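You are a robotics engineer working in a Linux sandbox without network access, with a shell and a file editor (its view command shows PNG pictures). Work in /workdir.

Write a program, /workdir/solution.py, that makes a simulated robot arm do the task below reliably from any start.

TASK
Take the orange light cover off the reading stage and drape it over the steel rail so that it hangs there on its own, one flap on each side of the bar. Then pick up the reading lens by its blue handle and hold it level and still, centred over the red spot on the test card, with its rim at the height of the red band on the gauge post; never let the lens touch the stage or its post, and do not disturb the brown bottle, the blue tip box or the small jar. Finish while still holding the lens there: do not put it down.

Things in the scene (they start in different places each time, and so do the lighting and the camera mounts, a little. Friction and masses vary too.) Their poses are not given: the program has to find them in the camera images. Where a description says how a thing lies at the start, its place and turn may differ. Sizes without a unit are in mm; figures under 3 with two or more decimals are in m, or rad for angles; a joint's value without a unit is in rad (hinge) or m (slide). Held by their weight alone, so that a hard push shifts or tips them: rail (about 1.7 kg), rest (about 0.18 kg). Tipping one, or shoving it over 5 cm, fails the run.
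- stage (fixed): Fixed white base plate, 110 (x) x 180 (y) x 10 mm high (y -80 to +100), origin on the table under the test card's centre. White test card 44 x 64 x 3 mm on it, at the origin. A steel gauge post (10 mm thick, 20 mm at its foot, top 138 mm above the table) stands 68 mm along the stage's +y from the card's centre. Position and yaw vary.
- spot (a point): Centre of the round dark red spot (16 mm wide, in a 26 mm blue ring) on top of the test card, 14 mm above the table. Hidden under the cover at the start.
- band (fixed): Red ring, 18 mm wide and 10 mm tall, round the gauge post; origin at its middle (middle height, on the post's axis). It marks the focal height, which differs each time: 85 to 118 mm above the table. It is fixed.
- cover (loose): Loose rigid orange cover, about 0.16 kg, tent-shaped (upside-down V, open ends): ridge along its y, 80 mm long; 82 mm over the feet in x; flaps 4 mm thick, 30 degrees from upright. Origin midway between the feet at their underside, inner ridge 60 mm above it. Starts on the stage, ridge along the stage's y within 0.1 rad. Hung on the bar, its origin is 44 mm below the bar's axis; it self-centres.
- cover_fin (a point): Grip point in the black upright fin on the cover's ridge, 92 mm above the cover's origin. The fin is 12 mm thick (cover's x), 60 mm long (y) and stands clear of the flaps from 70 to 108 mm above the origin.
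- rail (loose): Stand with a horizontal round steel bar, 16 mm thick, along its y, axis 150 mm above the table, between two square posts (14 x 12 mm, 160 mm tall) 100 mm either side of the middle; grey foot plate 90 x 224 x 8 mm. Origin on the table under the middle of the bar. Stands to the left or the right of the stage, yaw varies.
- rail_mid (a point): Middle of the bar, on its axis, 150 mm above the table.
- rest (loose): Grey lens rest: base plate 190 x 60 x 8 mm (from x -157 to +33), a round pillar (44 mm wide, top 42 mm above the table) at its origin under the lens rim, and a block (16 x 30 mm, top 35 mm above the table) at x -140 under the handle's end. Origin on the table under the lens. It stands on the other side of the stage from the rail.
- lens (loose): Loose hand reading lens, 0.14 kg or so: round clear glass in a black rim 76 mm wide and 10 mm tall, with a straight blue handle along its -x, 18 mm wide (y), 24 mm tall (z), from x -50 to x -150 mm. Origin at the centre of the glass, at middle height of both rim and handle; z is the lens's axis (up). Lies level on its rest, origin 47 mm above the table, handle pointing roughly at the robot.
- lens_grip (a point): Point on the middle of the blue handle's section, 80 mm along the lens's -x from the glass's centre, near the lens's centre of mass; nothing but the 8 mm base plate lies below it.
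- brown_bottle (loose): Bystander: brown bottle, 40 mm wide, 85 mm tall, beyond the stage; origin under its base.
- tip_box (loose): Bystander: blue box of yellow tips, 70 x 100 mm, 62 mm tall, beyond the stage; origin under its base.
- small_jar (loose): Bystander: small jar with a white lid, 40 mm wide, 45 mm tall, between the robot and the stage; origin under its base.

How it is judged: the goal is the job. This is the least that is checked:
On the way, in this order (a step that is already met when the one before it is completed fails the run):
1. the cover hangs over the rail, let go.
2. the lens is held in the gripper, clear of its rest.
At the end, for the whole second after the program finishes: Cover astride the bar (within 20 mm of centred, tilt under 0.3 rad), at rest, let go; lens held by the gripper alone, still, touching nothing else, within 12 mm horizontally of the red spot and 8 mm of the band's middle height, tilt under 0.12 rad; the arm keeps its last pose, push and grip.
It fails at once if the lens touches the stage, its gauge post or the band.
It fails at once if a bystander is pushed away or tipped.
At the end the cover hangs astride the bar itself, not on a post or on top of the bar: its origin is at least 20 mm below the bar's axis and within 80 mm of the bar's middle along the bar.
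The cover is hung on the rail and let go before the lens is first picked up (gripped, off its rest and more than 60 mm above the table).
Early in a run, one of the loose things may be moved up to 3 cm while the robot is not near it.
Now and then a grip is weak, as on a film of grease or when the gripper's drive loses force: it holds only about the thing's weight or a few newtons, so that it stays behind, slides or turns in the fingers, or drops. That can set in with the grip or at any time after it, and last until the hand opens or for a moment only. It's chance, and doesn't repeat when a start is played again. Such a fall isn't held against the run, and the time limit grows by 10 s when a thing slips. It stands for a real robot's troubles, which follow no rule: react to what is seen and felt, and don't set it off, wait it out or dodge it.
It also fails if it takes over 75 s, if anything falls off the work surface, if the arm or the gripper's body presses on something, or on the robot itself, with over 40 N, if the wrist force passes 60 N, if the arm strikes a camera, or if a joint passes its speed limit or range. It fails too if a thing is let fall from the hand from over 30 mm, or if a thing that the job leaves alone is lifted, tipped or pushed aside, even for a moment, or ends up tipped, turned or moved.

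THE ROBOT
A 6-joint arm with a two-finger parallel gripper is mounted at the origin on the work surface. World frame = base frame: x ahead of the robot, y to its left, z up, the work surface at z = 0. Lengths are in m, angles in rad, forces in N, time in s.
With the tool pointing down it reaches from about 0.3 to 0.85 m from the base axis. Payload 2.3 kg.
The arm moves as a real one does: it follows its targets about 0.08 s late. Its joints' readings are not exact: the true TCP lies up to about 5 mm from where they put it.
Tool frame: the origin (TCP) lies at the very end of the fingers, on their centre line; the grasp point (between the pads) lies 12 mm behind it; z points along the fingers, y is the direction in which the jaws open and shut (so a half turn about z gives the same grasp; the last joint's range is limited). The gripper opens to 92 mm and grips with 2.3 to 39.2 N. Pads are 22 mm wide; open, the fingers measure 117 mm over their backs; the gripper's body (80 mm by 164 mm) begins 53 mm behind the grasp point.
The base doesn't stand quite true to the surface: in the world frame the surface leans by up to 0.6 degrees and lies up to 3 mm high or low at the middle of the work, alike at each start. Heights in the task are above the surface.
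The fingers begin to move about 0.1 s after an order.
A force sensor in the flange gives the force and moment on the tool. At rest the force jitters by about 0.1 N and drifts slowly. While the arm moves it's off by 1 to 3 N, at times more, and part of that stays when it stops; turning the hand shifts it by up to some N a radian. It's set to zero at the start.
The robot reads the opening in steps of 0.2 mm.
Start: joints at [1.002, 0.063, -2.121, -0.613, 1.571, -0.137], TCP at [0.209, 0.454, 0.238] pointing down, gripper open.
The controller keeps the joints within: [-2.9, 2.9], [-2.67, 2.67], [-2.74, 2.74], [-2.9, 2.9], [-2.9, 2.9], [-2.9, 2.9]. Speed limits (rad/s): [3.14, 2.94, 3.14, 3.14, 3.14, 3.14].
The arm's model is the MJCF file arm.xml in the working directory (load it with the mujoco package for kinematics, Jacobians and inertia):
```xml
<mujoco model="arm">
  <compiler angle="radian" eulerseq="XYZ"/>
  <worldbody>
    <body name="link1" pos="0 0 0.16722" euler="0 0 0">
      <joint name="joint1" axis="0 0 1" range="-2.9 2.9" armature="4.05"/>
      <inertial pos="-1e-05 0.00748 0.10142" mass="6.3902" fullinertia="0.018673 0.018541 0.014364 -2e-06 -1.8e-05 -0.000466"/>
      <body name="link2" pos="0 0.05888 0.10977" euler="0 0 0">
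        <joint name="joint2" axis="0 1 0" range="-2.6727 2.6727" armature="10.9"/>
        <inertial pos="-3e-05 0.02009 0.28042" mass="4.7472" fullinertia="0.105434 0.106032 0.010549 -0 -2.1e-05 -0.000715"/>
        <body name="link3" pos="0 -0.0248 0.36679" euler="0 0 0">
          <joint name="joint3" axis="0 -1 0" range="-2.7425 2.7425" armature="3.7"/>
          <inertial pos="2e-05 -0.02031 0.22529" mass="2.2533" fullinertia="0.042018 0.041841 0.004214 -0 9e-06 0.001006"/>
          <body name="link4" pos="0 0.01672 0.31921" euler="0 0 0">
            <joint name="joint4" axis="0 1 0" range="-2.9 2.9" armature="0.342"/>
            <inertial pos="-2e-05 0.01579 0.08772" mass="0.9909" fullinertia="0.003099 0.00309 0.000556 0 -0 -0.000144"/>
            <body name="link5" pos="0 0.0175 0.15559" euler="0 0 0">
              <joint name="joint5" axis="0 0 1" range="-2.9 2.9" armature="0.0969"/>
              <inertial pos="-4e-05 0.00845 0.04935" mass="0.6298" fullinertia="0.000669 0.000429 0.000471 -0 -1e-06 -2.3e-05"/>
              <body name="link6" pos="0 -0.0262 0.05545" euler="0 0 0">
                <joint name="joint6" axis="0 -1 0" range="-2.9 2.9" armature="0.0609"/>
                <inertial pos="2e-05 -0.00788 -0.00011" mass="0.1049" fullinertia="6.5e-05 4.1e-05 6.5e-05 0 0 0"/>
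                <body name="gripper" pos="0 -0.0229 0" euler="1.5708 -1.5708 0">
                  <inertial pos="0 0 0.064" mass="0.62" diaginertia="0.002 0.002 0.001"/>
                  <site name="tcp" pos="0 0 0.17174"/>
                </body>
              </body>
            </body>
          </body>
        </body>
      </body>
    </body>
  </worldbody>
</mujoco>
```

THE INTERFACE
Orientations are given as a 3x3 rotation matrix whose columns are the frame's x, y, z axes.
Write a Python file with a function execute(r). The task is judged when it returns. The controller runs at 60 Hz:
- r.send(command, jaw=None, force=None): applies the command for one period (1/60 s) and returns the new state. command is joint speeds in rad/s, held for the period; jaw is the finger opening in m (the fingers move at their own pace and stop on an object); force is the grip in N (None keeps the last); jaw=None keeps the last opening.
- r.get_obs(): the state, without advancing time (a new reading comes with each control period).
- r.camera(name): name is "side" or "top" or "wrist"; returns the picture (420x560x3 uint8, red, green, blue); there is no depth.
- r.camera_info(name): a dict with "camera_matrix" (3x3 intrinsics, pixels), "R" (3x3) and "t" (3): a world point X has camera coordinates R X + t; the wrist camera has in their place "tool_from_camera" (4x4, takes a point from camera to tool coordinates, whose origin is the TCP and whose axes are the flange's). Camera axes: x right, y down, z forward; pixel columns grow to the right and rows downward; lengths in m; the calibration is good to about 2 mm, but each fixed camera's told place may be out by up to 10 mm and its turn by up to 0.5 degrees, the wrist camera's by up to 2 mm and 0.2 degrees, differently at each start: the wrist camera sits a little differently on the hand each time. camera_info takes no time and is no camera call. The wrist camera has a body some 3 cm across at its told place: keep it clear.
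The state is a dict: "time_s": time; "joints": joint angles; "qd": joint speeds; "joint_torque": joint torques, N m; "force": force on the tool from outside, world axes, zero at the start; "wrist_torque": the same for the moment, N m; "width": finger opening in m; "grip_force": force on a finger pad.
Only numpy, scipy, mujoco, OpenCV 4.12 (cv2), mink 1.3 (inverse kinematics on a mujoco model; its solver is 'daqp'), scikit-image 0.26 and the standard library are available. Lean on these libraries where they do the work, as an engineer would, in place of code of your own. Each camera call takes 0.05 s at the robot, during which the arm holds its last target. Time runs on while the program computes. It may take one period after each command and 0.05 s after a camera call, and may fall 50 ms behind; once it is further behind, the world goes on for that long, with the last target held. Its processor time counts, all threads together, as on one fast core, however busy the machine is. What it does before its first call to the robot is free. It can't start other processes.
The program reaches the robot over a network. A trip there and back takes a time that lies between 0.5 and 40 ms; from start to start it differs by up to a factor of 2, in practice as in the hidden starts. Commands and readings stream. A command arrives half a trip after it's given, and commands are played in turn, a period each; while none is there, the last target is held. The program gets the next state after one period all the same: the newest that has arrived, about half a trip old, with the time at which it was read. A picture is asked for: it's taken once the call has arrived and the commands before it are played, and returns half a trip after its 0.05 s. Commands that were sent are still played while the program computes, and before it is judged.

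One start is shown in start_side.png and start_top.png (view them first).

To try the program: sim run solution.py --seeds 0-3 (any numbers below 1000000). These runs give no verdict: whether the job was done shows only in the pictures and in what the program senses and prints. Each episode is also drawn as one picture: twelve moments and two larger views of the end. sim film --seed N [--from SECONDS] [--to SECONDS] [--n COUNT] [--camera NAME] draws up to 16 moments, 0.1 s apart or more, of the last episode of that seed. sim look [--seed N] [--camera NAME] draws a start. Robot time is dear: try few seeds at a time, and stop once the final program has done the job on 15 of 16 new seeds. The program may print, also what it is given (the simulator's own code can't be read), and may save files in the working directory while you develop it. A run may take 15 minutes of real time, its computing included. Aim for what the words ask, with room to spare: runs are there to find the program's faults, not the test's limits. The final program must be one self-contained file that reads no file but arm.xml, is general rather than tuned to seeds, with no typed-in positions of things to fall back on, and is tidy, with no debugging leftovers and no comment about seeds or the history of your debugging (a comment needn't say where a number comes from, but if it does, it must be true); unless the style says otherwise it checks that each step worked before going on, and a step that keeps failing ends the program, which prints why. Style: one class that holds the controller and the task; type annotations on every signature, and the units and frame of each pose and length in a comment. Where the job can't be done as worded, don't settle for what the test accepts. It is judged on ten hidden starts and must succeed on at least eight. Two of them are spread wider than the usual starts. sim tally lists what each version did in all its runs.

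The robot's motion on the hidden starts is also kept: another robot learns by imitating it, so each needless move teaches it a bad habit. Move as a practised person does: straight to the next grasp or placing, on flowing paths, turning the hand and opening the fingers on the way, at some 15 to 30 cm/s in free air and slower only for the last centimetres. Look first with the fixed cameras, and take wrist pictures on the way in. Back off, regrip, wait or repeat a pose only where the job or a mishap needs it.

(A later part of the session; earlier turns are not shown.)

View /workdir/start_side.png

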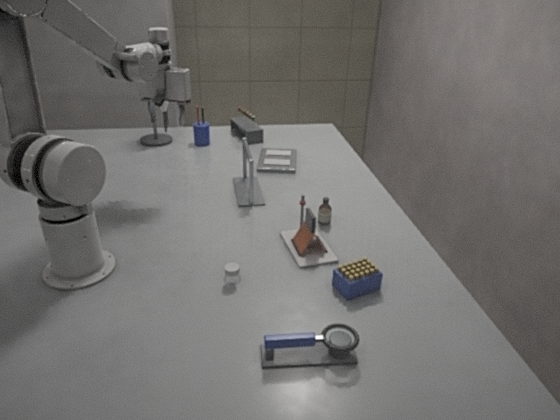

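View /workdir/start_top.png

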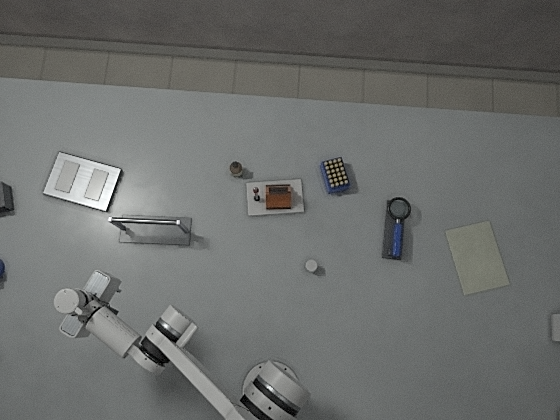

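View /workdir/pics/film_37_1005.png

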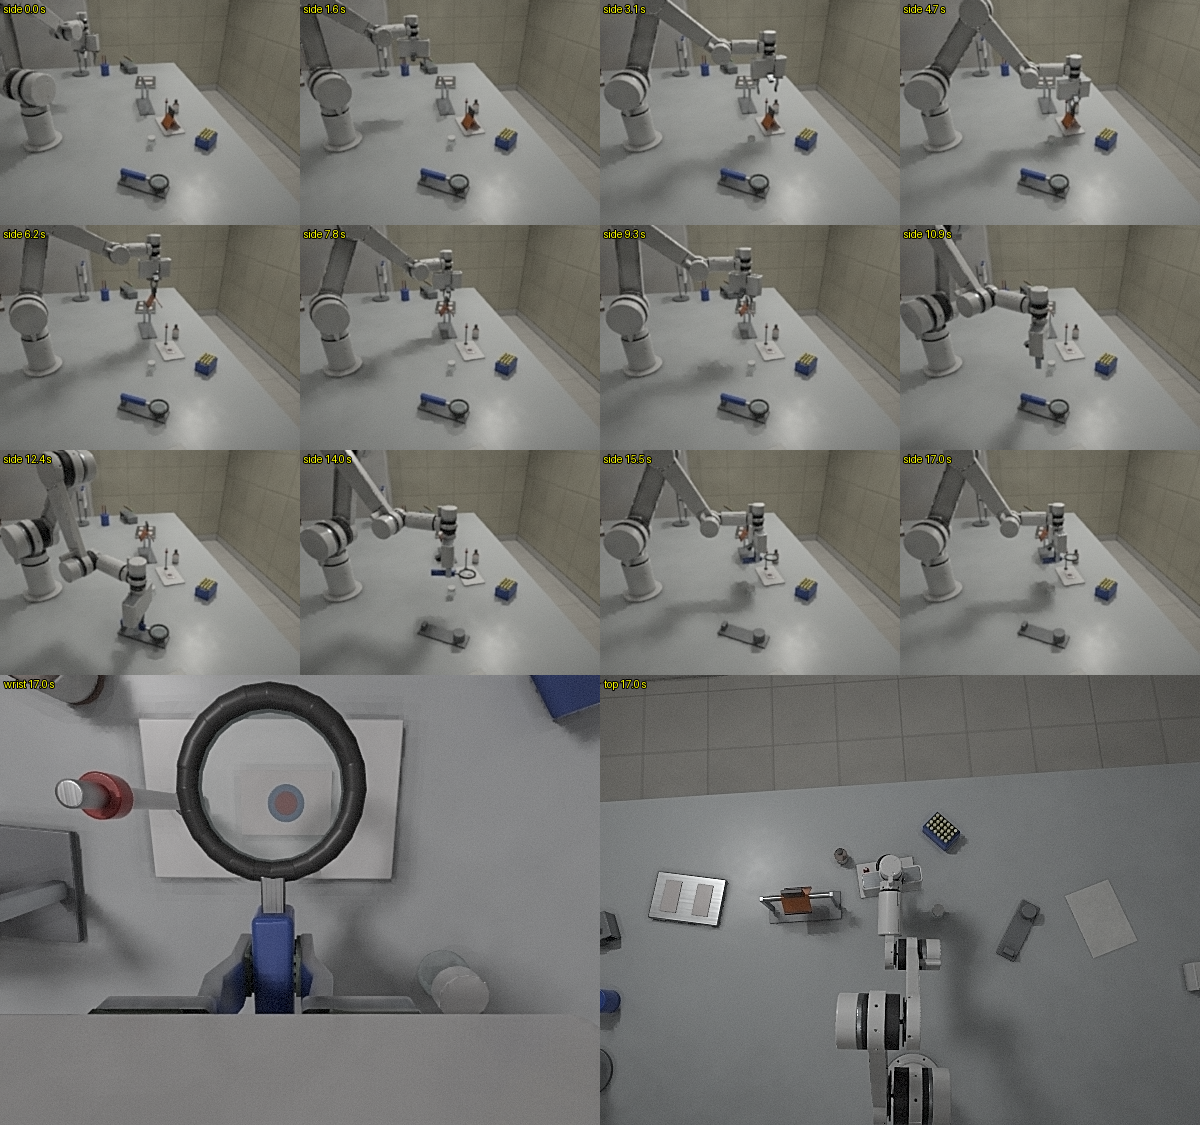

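```bash
cd /workdir && sim run solution.py --seeds 2000-2007
```

```text
seed 2000: ran (16.62 s, 0.42 s of it while the program computed)
  peaks (forces smoothed over 0.04 s; joint_speed as a share of its limit): {'wrist_N': 3.74, 'joint_speed': 0.31}
  printed:
    The lens is seen 1.4 mm from its place, tilted 0.002 rad.
    Done: the cover hangs on the rail and the lens is held over the spot.
seed 2001: ran (16.55 s, 0.35 s of it while the program computed)
  peaks (forces smoothed over 0.04 s; joint_speed as a share of its limit): {'wrist_N': 5.28, 'joint_speed': 0.44}
  printed:
    The lens is seen 1.9 mm from its place, tilted 0.002 rad.
    Done: the cover hangs on the rail and the lens is held over the spot.
seed 2002: ran (25.24 s, 0.48 s of it while the program computed)
  peaks (forces smoothed over 0.04 s; joint_speed as a share of its limit): {'wrist_N': 4.79, 'joint_speed': 0.41}
  printed:
    hold_lens, try 1: the lens slides in the fingers.
    The lens is seen 1.2 mm from its place, tilted 0.002 rad.
    Done: the cover hangs on the rail and the lens is held over the spot.
seed 2003: ran (22.42 s, 0.44 s of it while the program computed)
  peaks (forces smoothed over 0.04 s; joint_speed as a share of its limit): {'wrist_N': 3.46, 'joint_speed': 0.41}
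  printed:
    hold_lens, try 1: the lens is held weakly.
    The lens is seen 1.1 mm from its place, tilted 0.002 rad.
    Done: the cover hangs on the rail and the lens is held over the spot.
seed 2004: ran (16.29 s, 0.33 s of it while the program computed)
  peaks (forces smoothed over 0.04 s; joint_speed as a share of its limit): {'wrist_N': 3.2, 'joint_speed': 0.33}
  printed:
    The lens is seen 1.5 mm from its place, tilted 0.002 rad.
    Done: the cover hangs on the rail and the lens is held over the spot.
seed 2005: ran (17.27 s, 0.34 s of it while the program computed)
  peaks (forces smoothed over 0.04 s; joint_speed as a share of its limit): {'wrist_N': 3.58, 'joint_speed': 0.26}
  printed:
    The lens is seen 1.7 mm from its place, tilted 0.000 rad.
    Done: the cover hangs on the rail and the lens is held over the spot.
seed 2006: ran (16.75 s, 0.33 s of it while the program computed)
  peaks (forces smoothed over 0.04 s; joint_speed as a share of its limit): {'wrist_N': 3.75, 'joint_speed': 0.29}
  printed:
    The lens is seen 1.2 mm from its place, tilted 0.002 rad.
    Done: the cover hangs on the rail and the lens is held over the spot.
seed 2007: ran (20.67 s, 0.39 s of it while the program computed)
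  peaks (forces smoothed over 0.04 s; joint_speed as a share of its limit): {'wrist_N': 4.01, 'joint_speed': 0.35}
  printed:
    hold_lens, try 1: the lens slides in the fingers.
    The lens is seen 1.0 mm from its place, tilted 0.002 rad.
    Done: the cover hangs on the rail and the lens is held over the spot.
seed 2000 drawn, picture: /workdir/pics/film_45_2000.png
seed 2001 drawn, picture: /workdir/pics/film_45_2001.png
seed 2002 drawn, picture: /workdir/pics/film_45_2002.png
seed 2003 drawn, picture: /workdir/pics/film_45_2003.png
seed 2004 drawn, picture: /workdir/pics/film_45_2004.png
seed 2005 drawn, picture: /workdir/pics/film_45_2005.png
seed 2006 drawn, picture: /workdir/pics/film_45_2006.png
seed 2007 drawn, picture: /workdir/pics/film_45_2007.png
8 run
```

```bash
cd /workdir && cat > mont.py <<'E'
import cv2,sys,glob,numpy as np
T=[]
for s in sys.argv[1:]:
    f=sorted(glob.glob(f'pics/film_*_{s}.png'),key=lambda p:int(p.split('_')[1]))[-1]
    i=cv2.imread(f)[675:];t=np.hstack([cv2.resize(i[:340,:600],(480,272),interpolation=cv2.INTER_AREA),cv2.resize(i[90:330,690:1110],(476,272))]);cv2.putText(t,s,(5,262),0,.7,(0,255,255),2);T.append(t)
cv2.imwrite('v.png',np.vstack([np.hstack(T[k:k+2]) for k in range(0,len(T),2)]))
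E
python mont.py $(seq 2000 2007); sim tally | tail -30
```

View /workdir/v.png

```text
version 1, cap.py: 2 runs, on seeds 0-1; peak wrist force 0 N, highest fall 0 mm, largest shift of a thing to be left alone 0 mm
version 2, ex.py: 1 runs, on seeds 0; peak wrist force 2 N, highest fall 0 mm, largest shift of a thing to be left alone 0 mm
version 3, try.py: 1 runs, on seeds 0; peak wrist force 9 N, highest fall 0 mm, largest shift of a thing to be left alone 0 mm
version 4, try.py: 2 runs, on seeds 5-6; peak wrist force 8 N, highest fall 0 mm, largest shift of a thing to be left alone 0 mm
version 5, try.py: 8 runs, on seeds 30-37; peak wrist force 37 N, highest fall 106 mm, largest shift of a thing to be left alone 0 mm
version 6, try.py: 6 runs, on seeds 31,33,46-49; peak wrist force 6 N, highest fall 0 mm, largest shift of a thing to be left alone 0 mm
version 7, try.py: 3 runs, on seeds 46,48-49; peak wrist force 4 N, highest fall 130 mm, largest shift of a thing to be left alone 16 mm
version 8, try.py: 1 runs, on seeds 46; peak wrist force 62 N, highest fall 72 mm, largest shift of a thing to be left alone 0 mm
version 9, try.py: 3 runs, on seeds 46,52-53; peak wrist force 6 N, highest fall 144 mm, largest shift of a thing to be left alone 43 mm
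version 10, try.py: 1 runs, on seeds 49; peak wrist force 5 N, highest fall 0 mm, largest shift of a thing to be left alone 0 mm
version 11, solution.py: 8 runs, on seeds 1000-1007; peak wrist force 6 N, highest fall 72 mm, largest shift of a thing to be left alone 0 mm
version 12, solution.py as it stands: 9 runs, on seeds 1005,2000-2007; peak wrist force 5 N, highest fall 0 mm, largest shift of a thing to be left alone 0 mm
```

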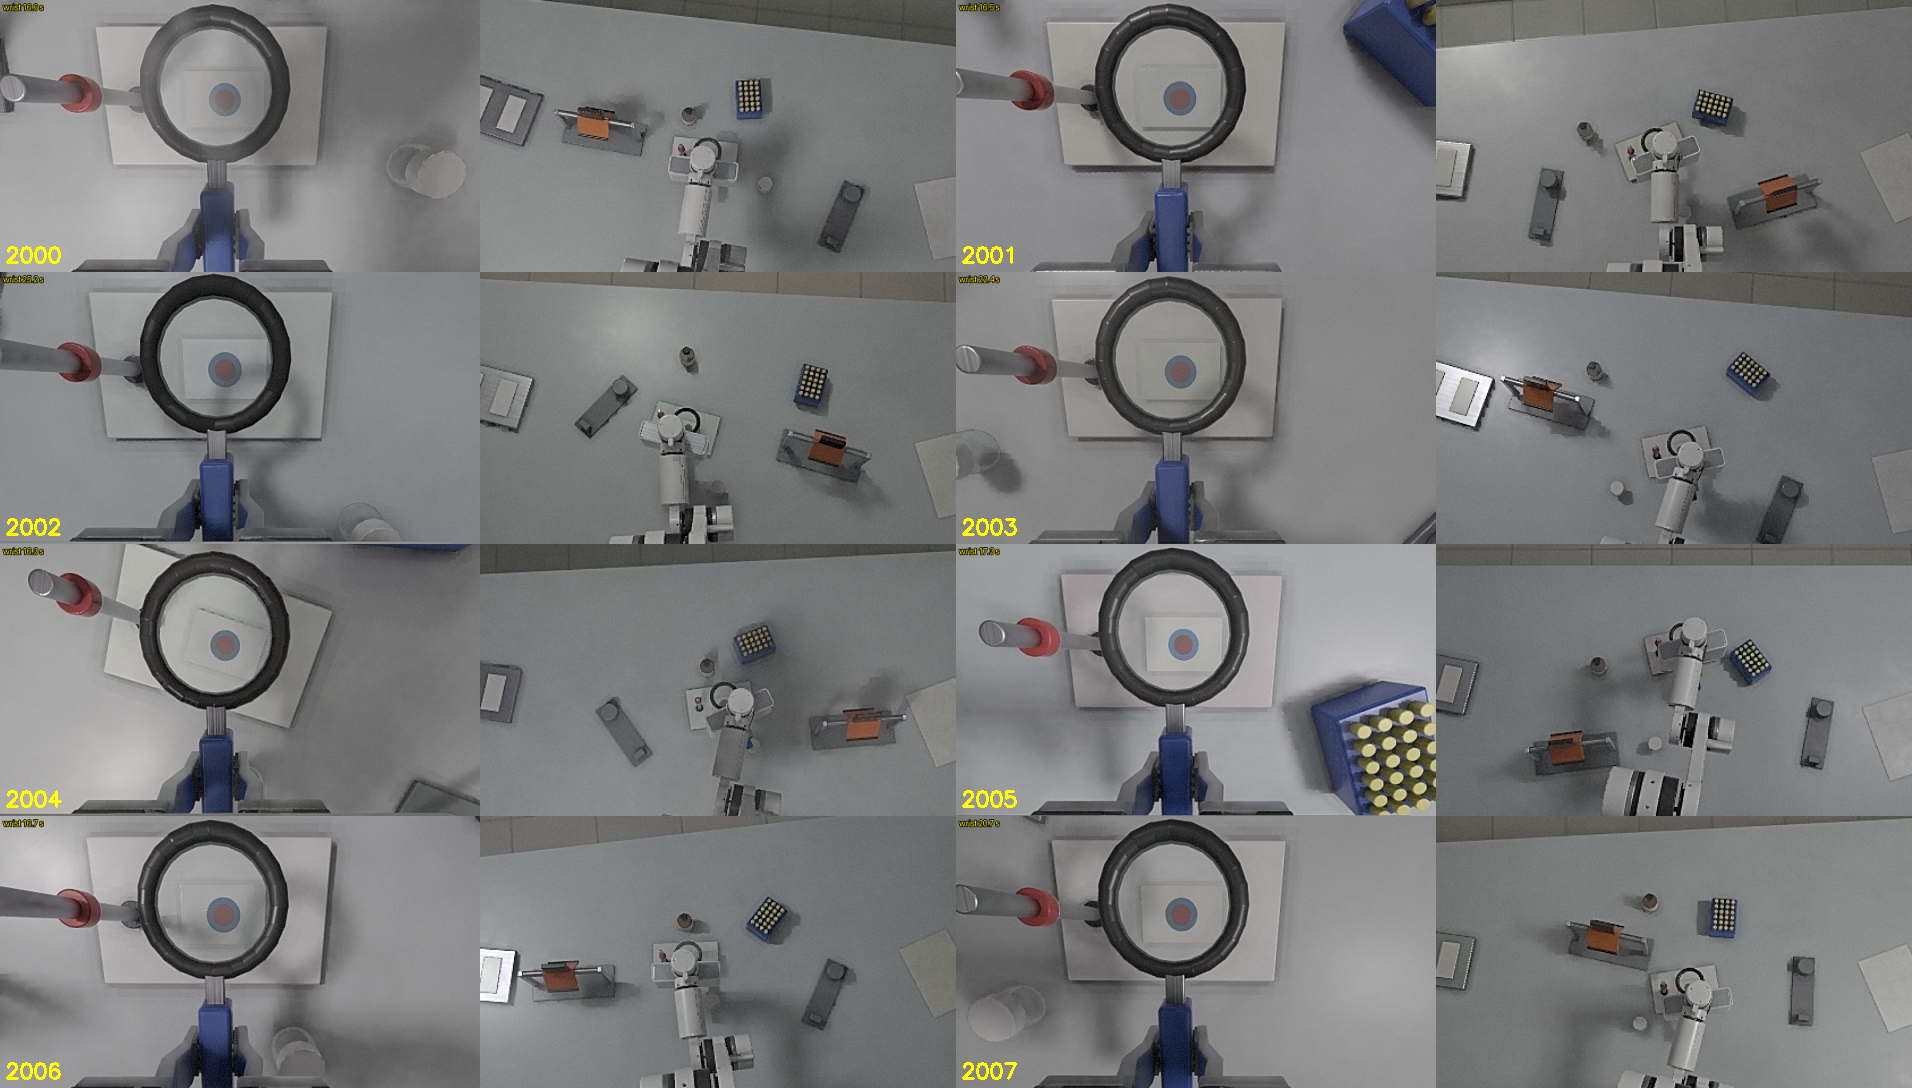

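```bash
cd /workdir && sim film --seed 2002 --from 11.5 --to 20 --n 16 --camera wrist; sim film --seed 2007 --from 11.5 --to 16 --n 16 --camera wrist
```

```text
picture: /workdir/pics/part_5_2002.png
picture: /workdir/pics/part_6_2007.png
```

View /workdir/pics/part_5_2002.png

View /workdir/pics/part_6_2007.png

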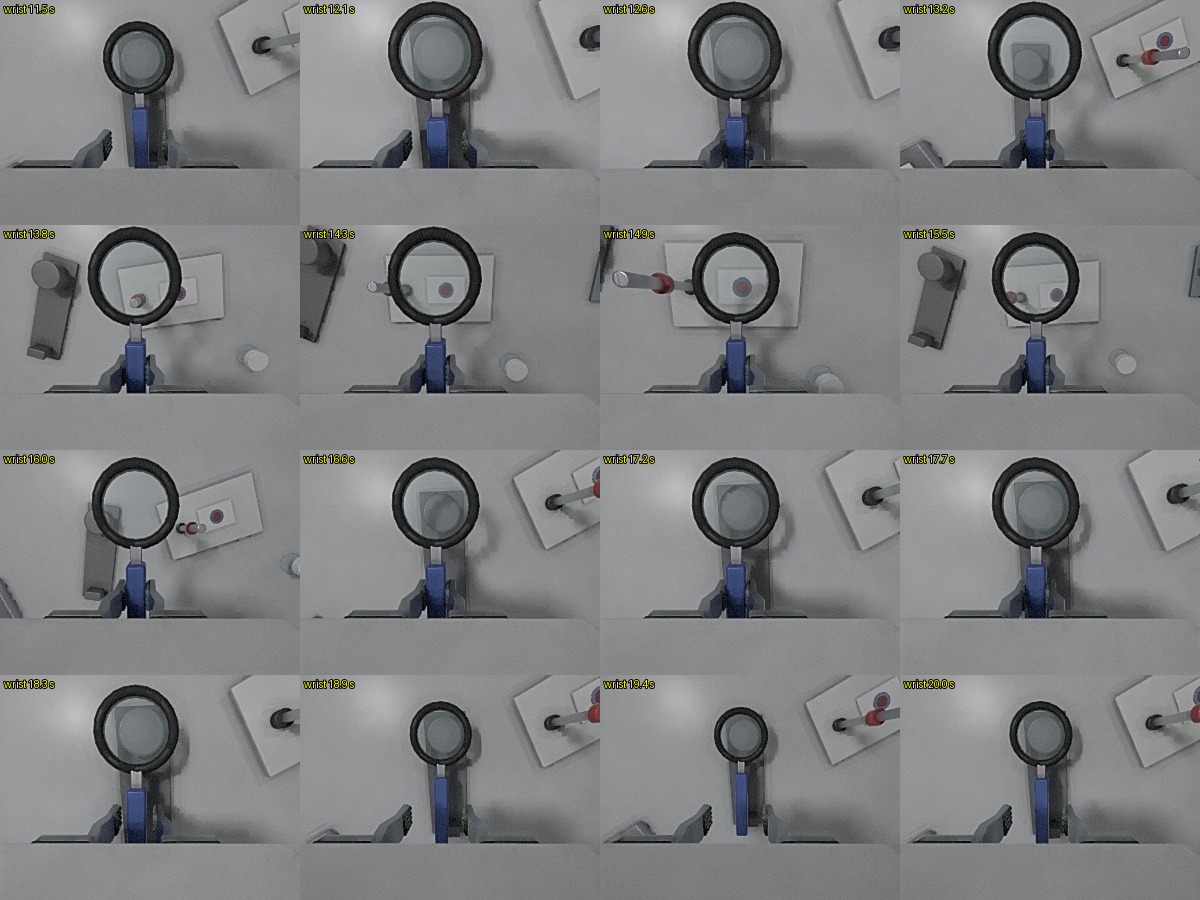

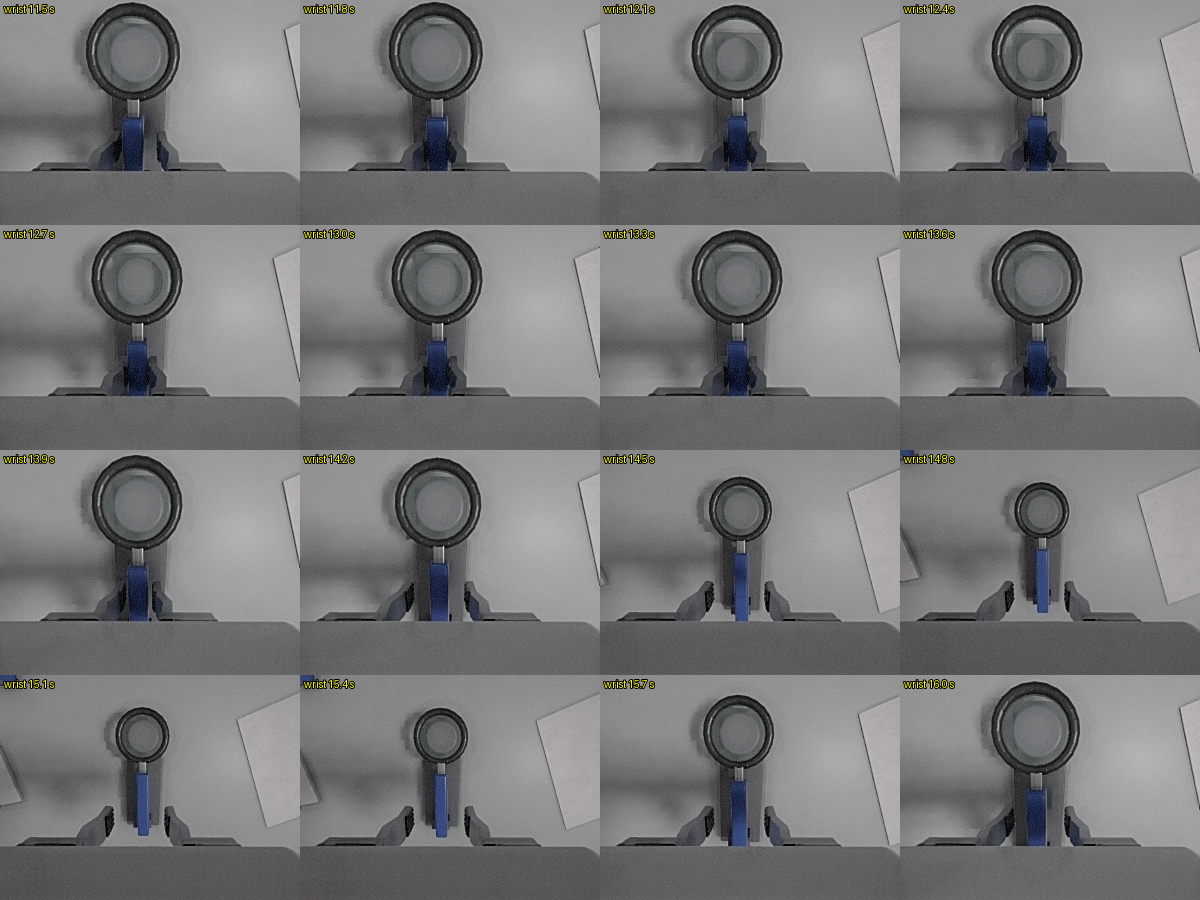

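```bash
cd /workdir && sim run solution.py --seeds 2008-2015 | grep -v drawn; python mont.py $(seq 2008 2015); sim tally | tail -1
```

View /workdir/v.png

```text
seed 2008: ran (17.07 s, 0.32 s of it while the program computed)
  peaks (forces smoothed over 0.04 s; joint_speed as a share of its limit): {'wrist_N': 3.47, 'joint_speed': 0.39}
  printed:
    The lens is seen 0.9 mm from its place, tilted 0.001 rad.
    Done: the cover hangs on the rail and the lens is held over the spot.
seed 2009: ran (17.48 s, 0.33 s of it while the program computed)
  peaks (forces smoothed over 0.04 s; joint_speed as a share of its limit): {'wrist_N': 3.11, 'joint_speed': 0.35}
  printed:
    The lens is seen 1.8 mm from its place, tilted 0.000 rad.
    Done: the cover hangs on the rail and the lens is held over the spot.
seed 2010: ran (16.32 s, 0.36 s of it while the program computed)
  peaks (forces smoothed over 0.04 s; joint_speed as a share of its limit): {'wrist_N': 3.57, 'joint_speed': 0.28}
  printed:
    The lens is seen 1.3 mm from its place, tilted 0.001 rad.
    Done: the cover hangs on the rail and the lens is held over the spot.
seed 2011: ran (17.56 s, 0.37 s of it while the program computed)
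  peaks (forces smoothed over 0.04 s; joint_speed as a share of its limit): {'wrist_N': 3.21, 'joint_speed': 0.25}
  printed:
    The lens is seen 1.5 mm from its place, tilted 0.002 rad.
    Done: the cover hangs on the rail and the lens is held over the spot.
seed 2012: ran (15.95 s, 0.34 s of it while the program computed)
  peaks (forces smoothed over 0.04 s; joint_speed as a share of its limit): {'wrist_N': 3.57, 'joint_speed': 0.42}
  printed:
    The lens is seen 2.2 mm from its place, tilted 0.002 rad.
    Done: the cover hangs on the rail and the lens is held over the spot.
seed 2013: ran (18.84 s, 0.3 s of it while the program computed)
  peaks (forces smoothed over 0.04 s; joint_speed as a share of its limit): {'wrist_N': 6.82, 'joint_speed': 0.41}
  printed:
    The lens is seen 2.8 mm from its place, tilted 0.001 rad.
    Done: the cover hangs on the rail and the lens is held over the spot.
seed 2014: ran (16.04 s, 0.35 s of it while the program computed)
  peaks (forces smoothed over 0.04 s; joint_speed as a share of its limit): {'wrist_N': 3.5, 'joint_speed': 0.33}
  printed:
    The lens is seen 1.2 mm from its place, tilted 0.002 rad.
    Done: the cover hangs on the rail and the lens is held over the spot.
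seed 2015: ran (24.63 s, 0.42 s of it while the program computed)
  peaks (forces smoothed over 0.04 s; joint_speed as a share of its limit): {'wrist_N': 4.6, 'joint_speed': 0.3}
  printed:
    hold_lens, try 1: the lens slides in the fingers.
    The lens is seen 1.4 mm from its place, tilted 0.002 rad.
    Done: the cover hangs on the rail and the lens is held over the spot.
8 run
version 12, solution.py as it stands: 17 runs, on seeds 1005,2000-2015; peak wrist force 7 N, highest fall 0 mm, largest shift of a thing to be left alone 0 mm
```

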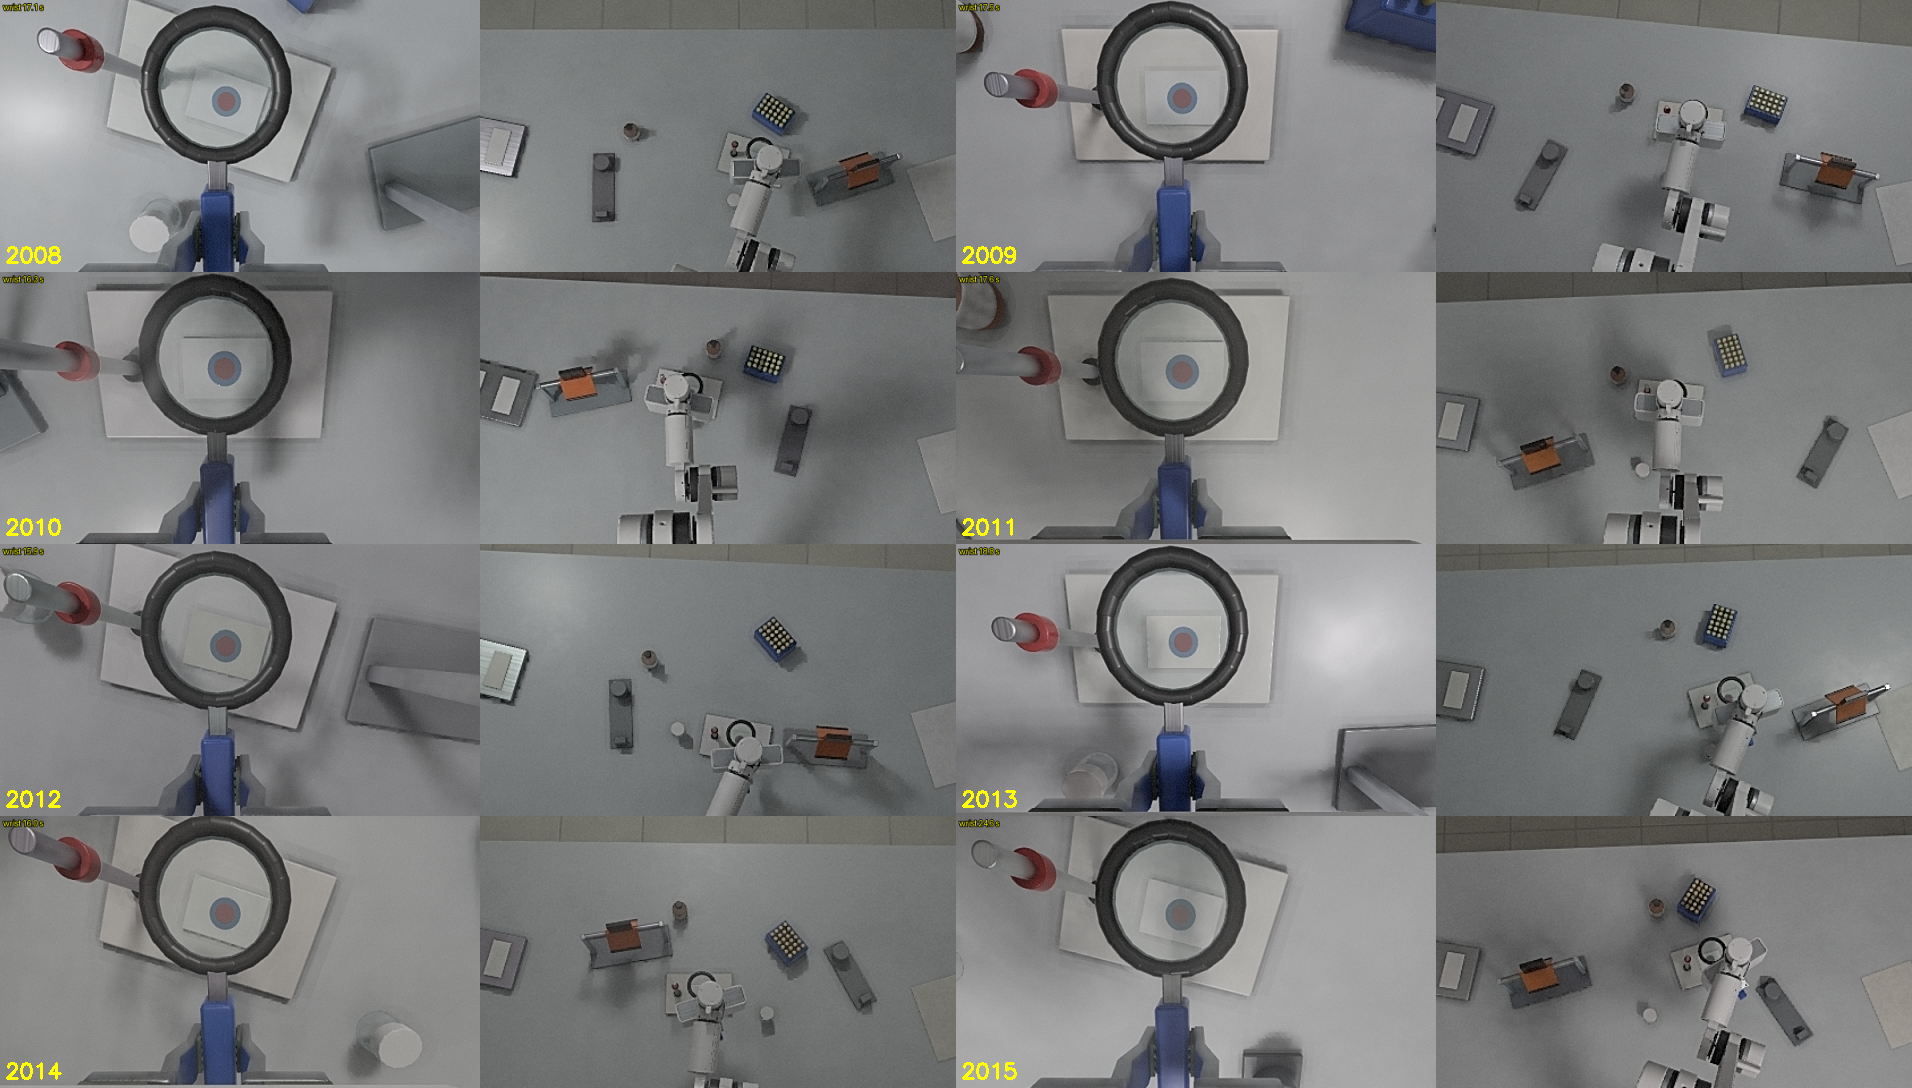

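```bash
cd /workdir && grep -nE "seed|debug|open\(|pickle|imwrite|note" solution.py; grep -n "^class \|^import\|^from" solution.py; wc -l solution.py; tail -8 solution.py
```

```text
11:from __future__ import annotations
13:from collections import deque, namedtuple
14:from itertools import product
15:from typing import Any, Iterable, Sequence
17:import cv2
18:import mink
19:import mujoco
20:import numpy as np
21:from scipy.interpolate import CubicHermiteSpline, interp1d
22:from scipy.ndimage import gaussian_filter1d
23:from scipy.spatial.transform import Rotation
401:class LensReader:
874 solution.py
                print(f"Stopped: {step.__name__} failed {TRIES} times.")
                return
        print("Done: the cover hangs on the rail and the lens is held over the spot.")


def execute(r: Any) -> None:
    """Do the task with the robot `r`."""
    LensReader(r).run()
```

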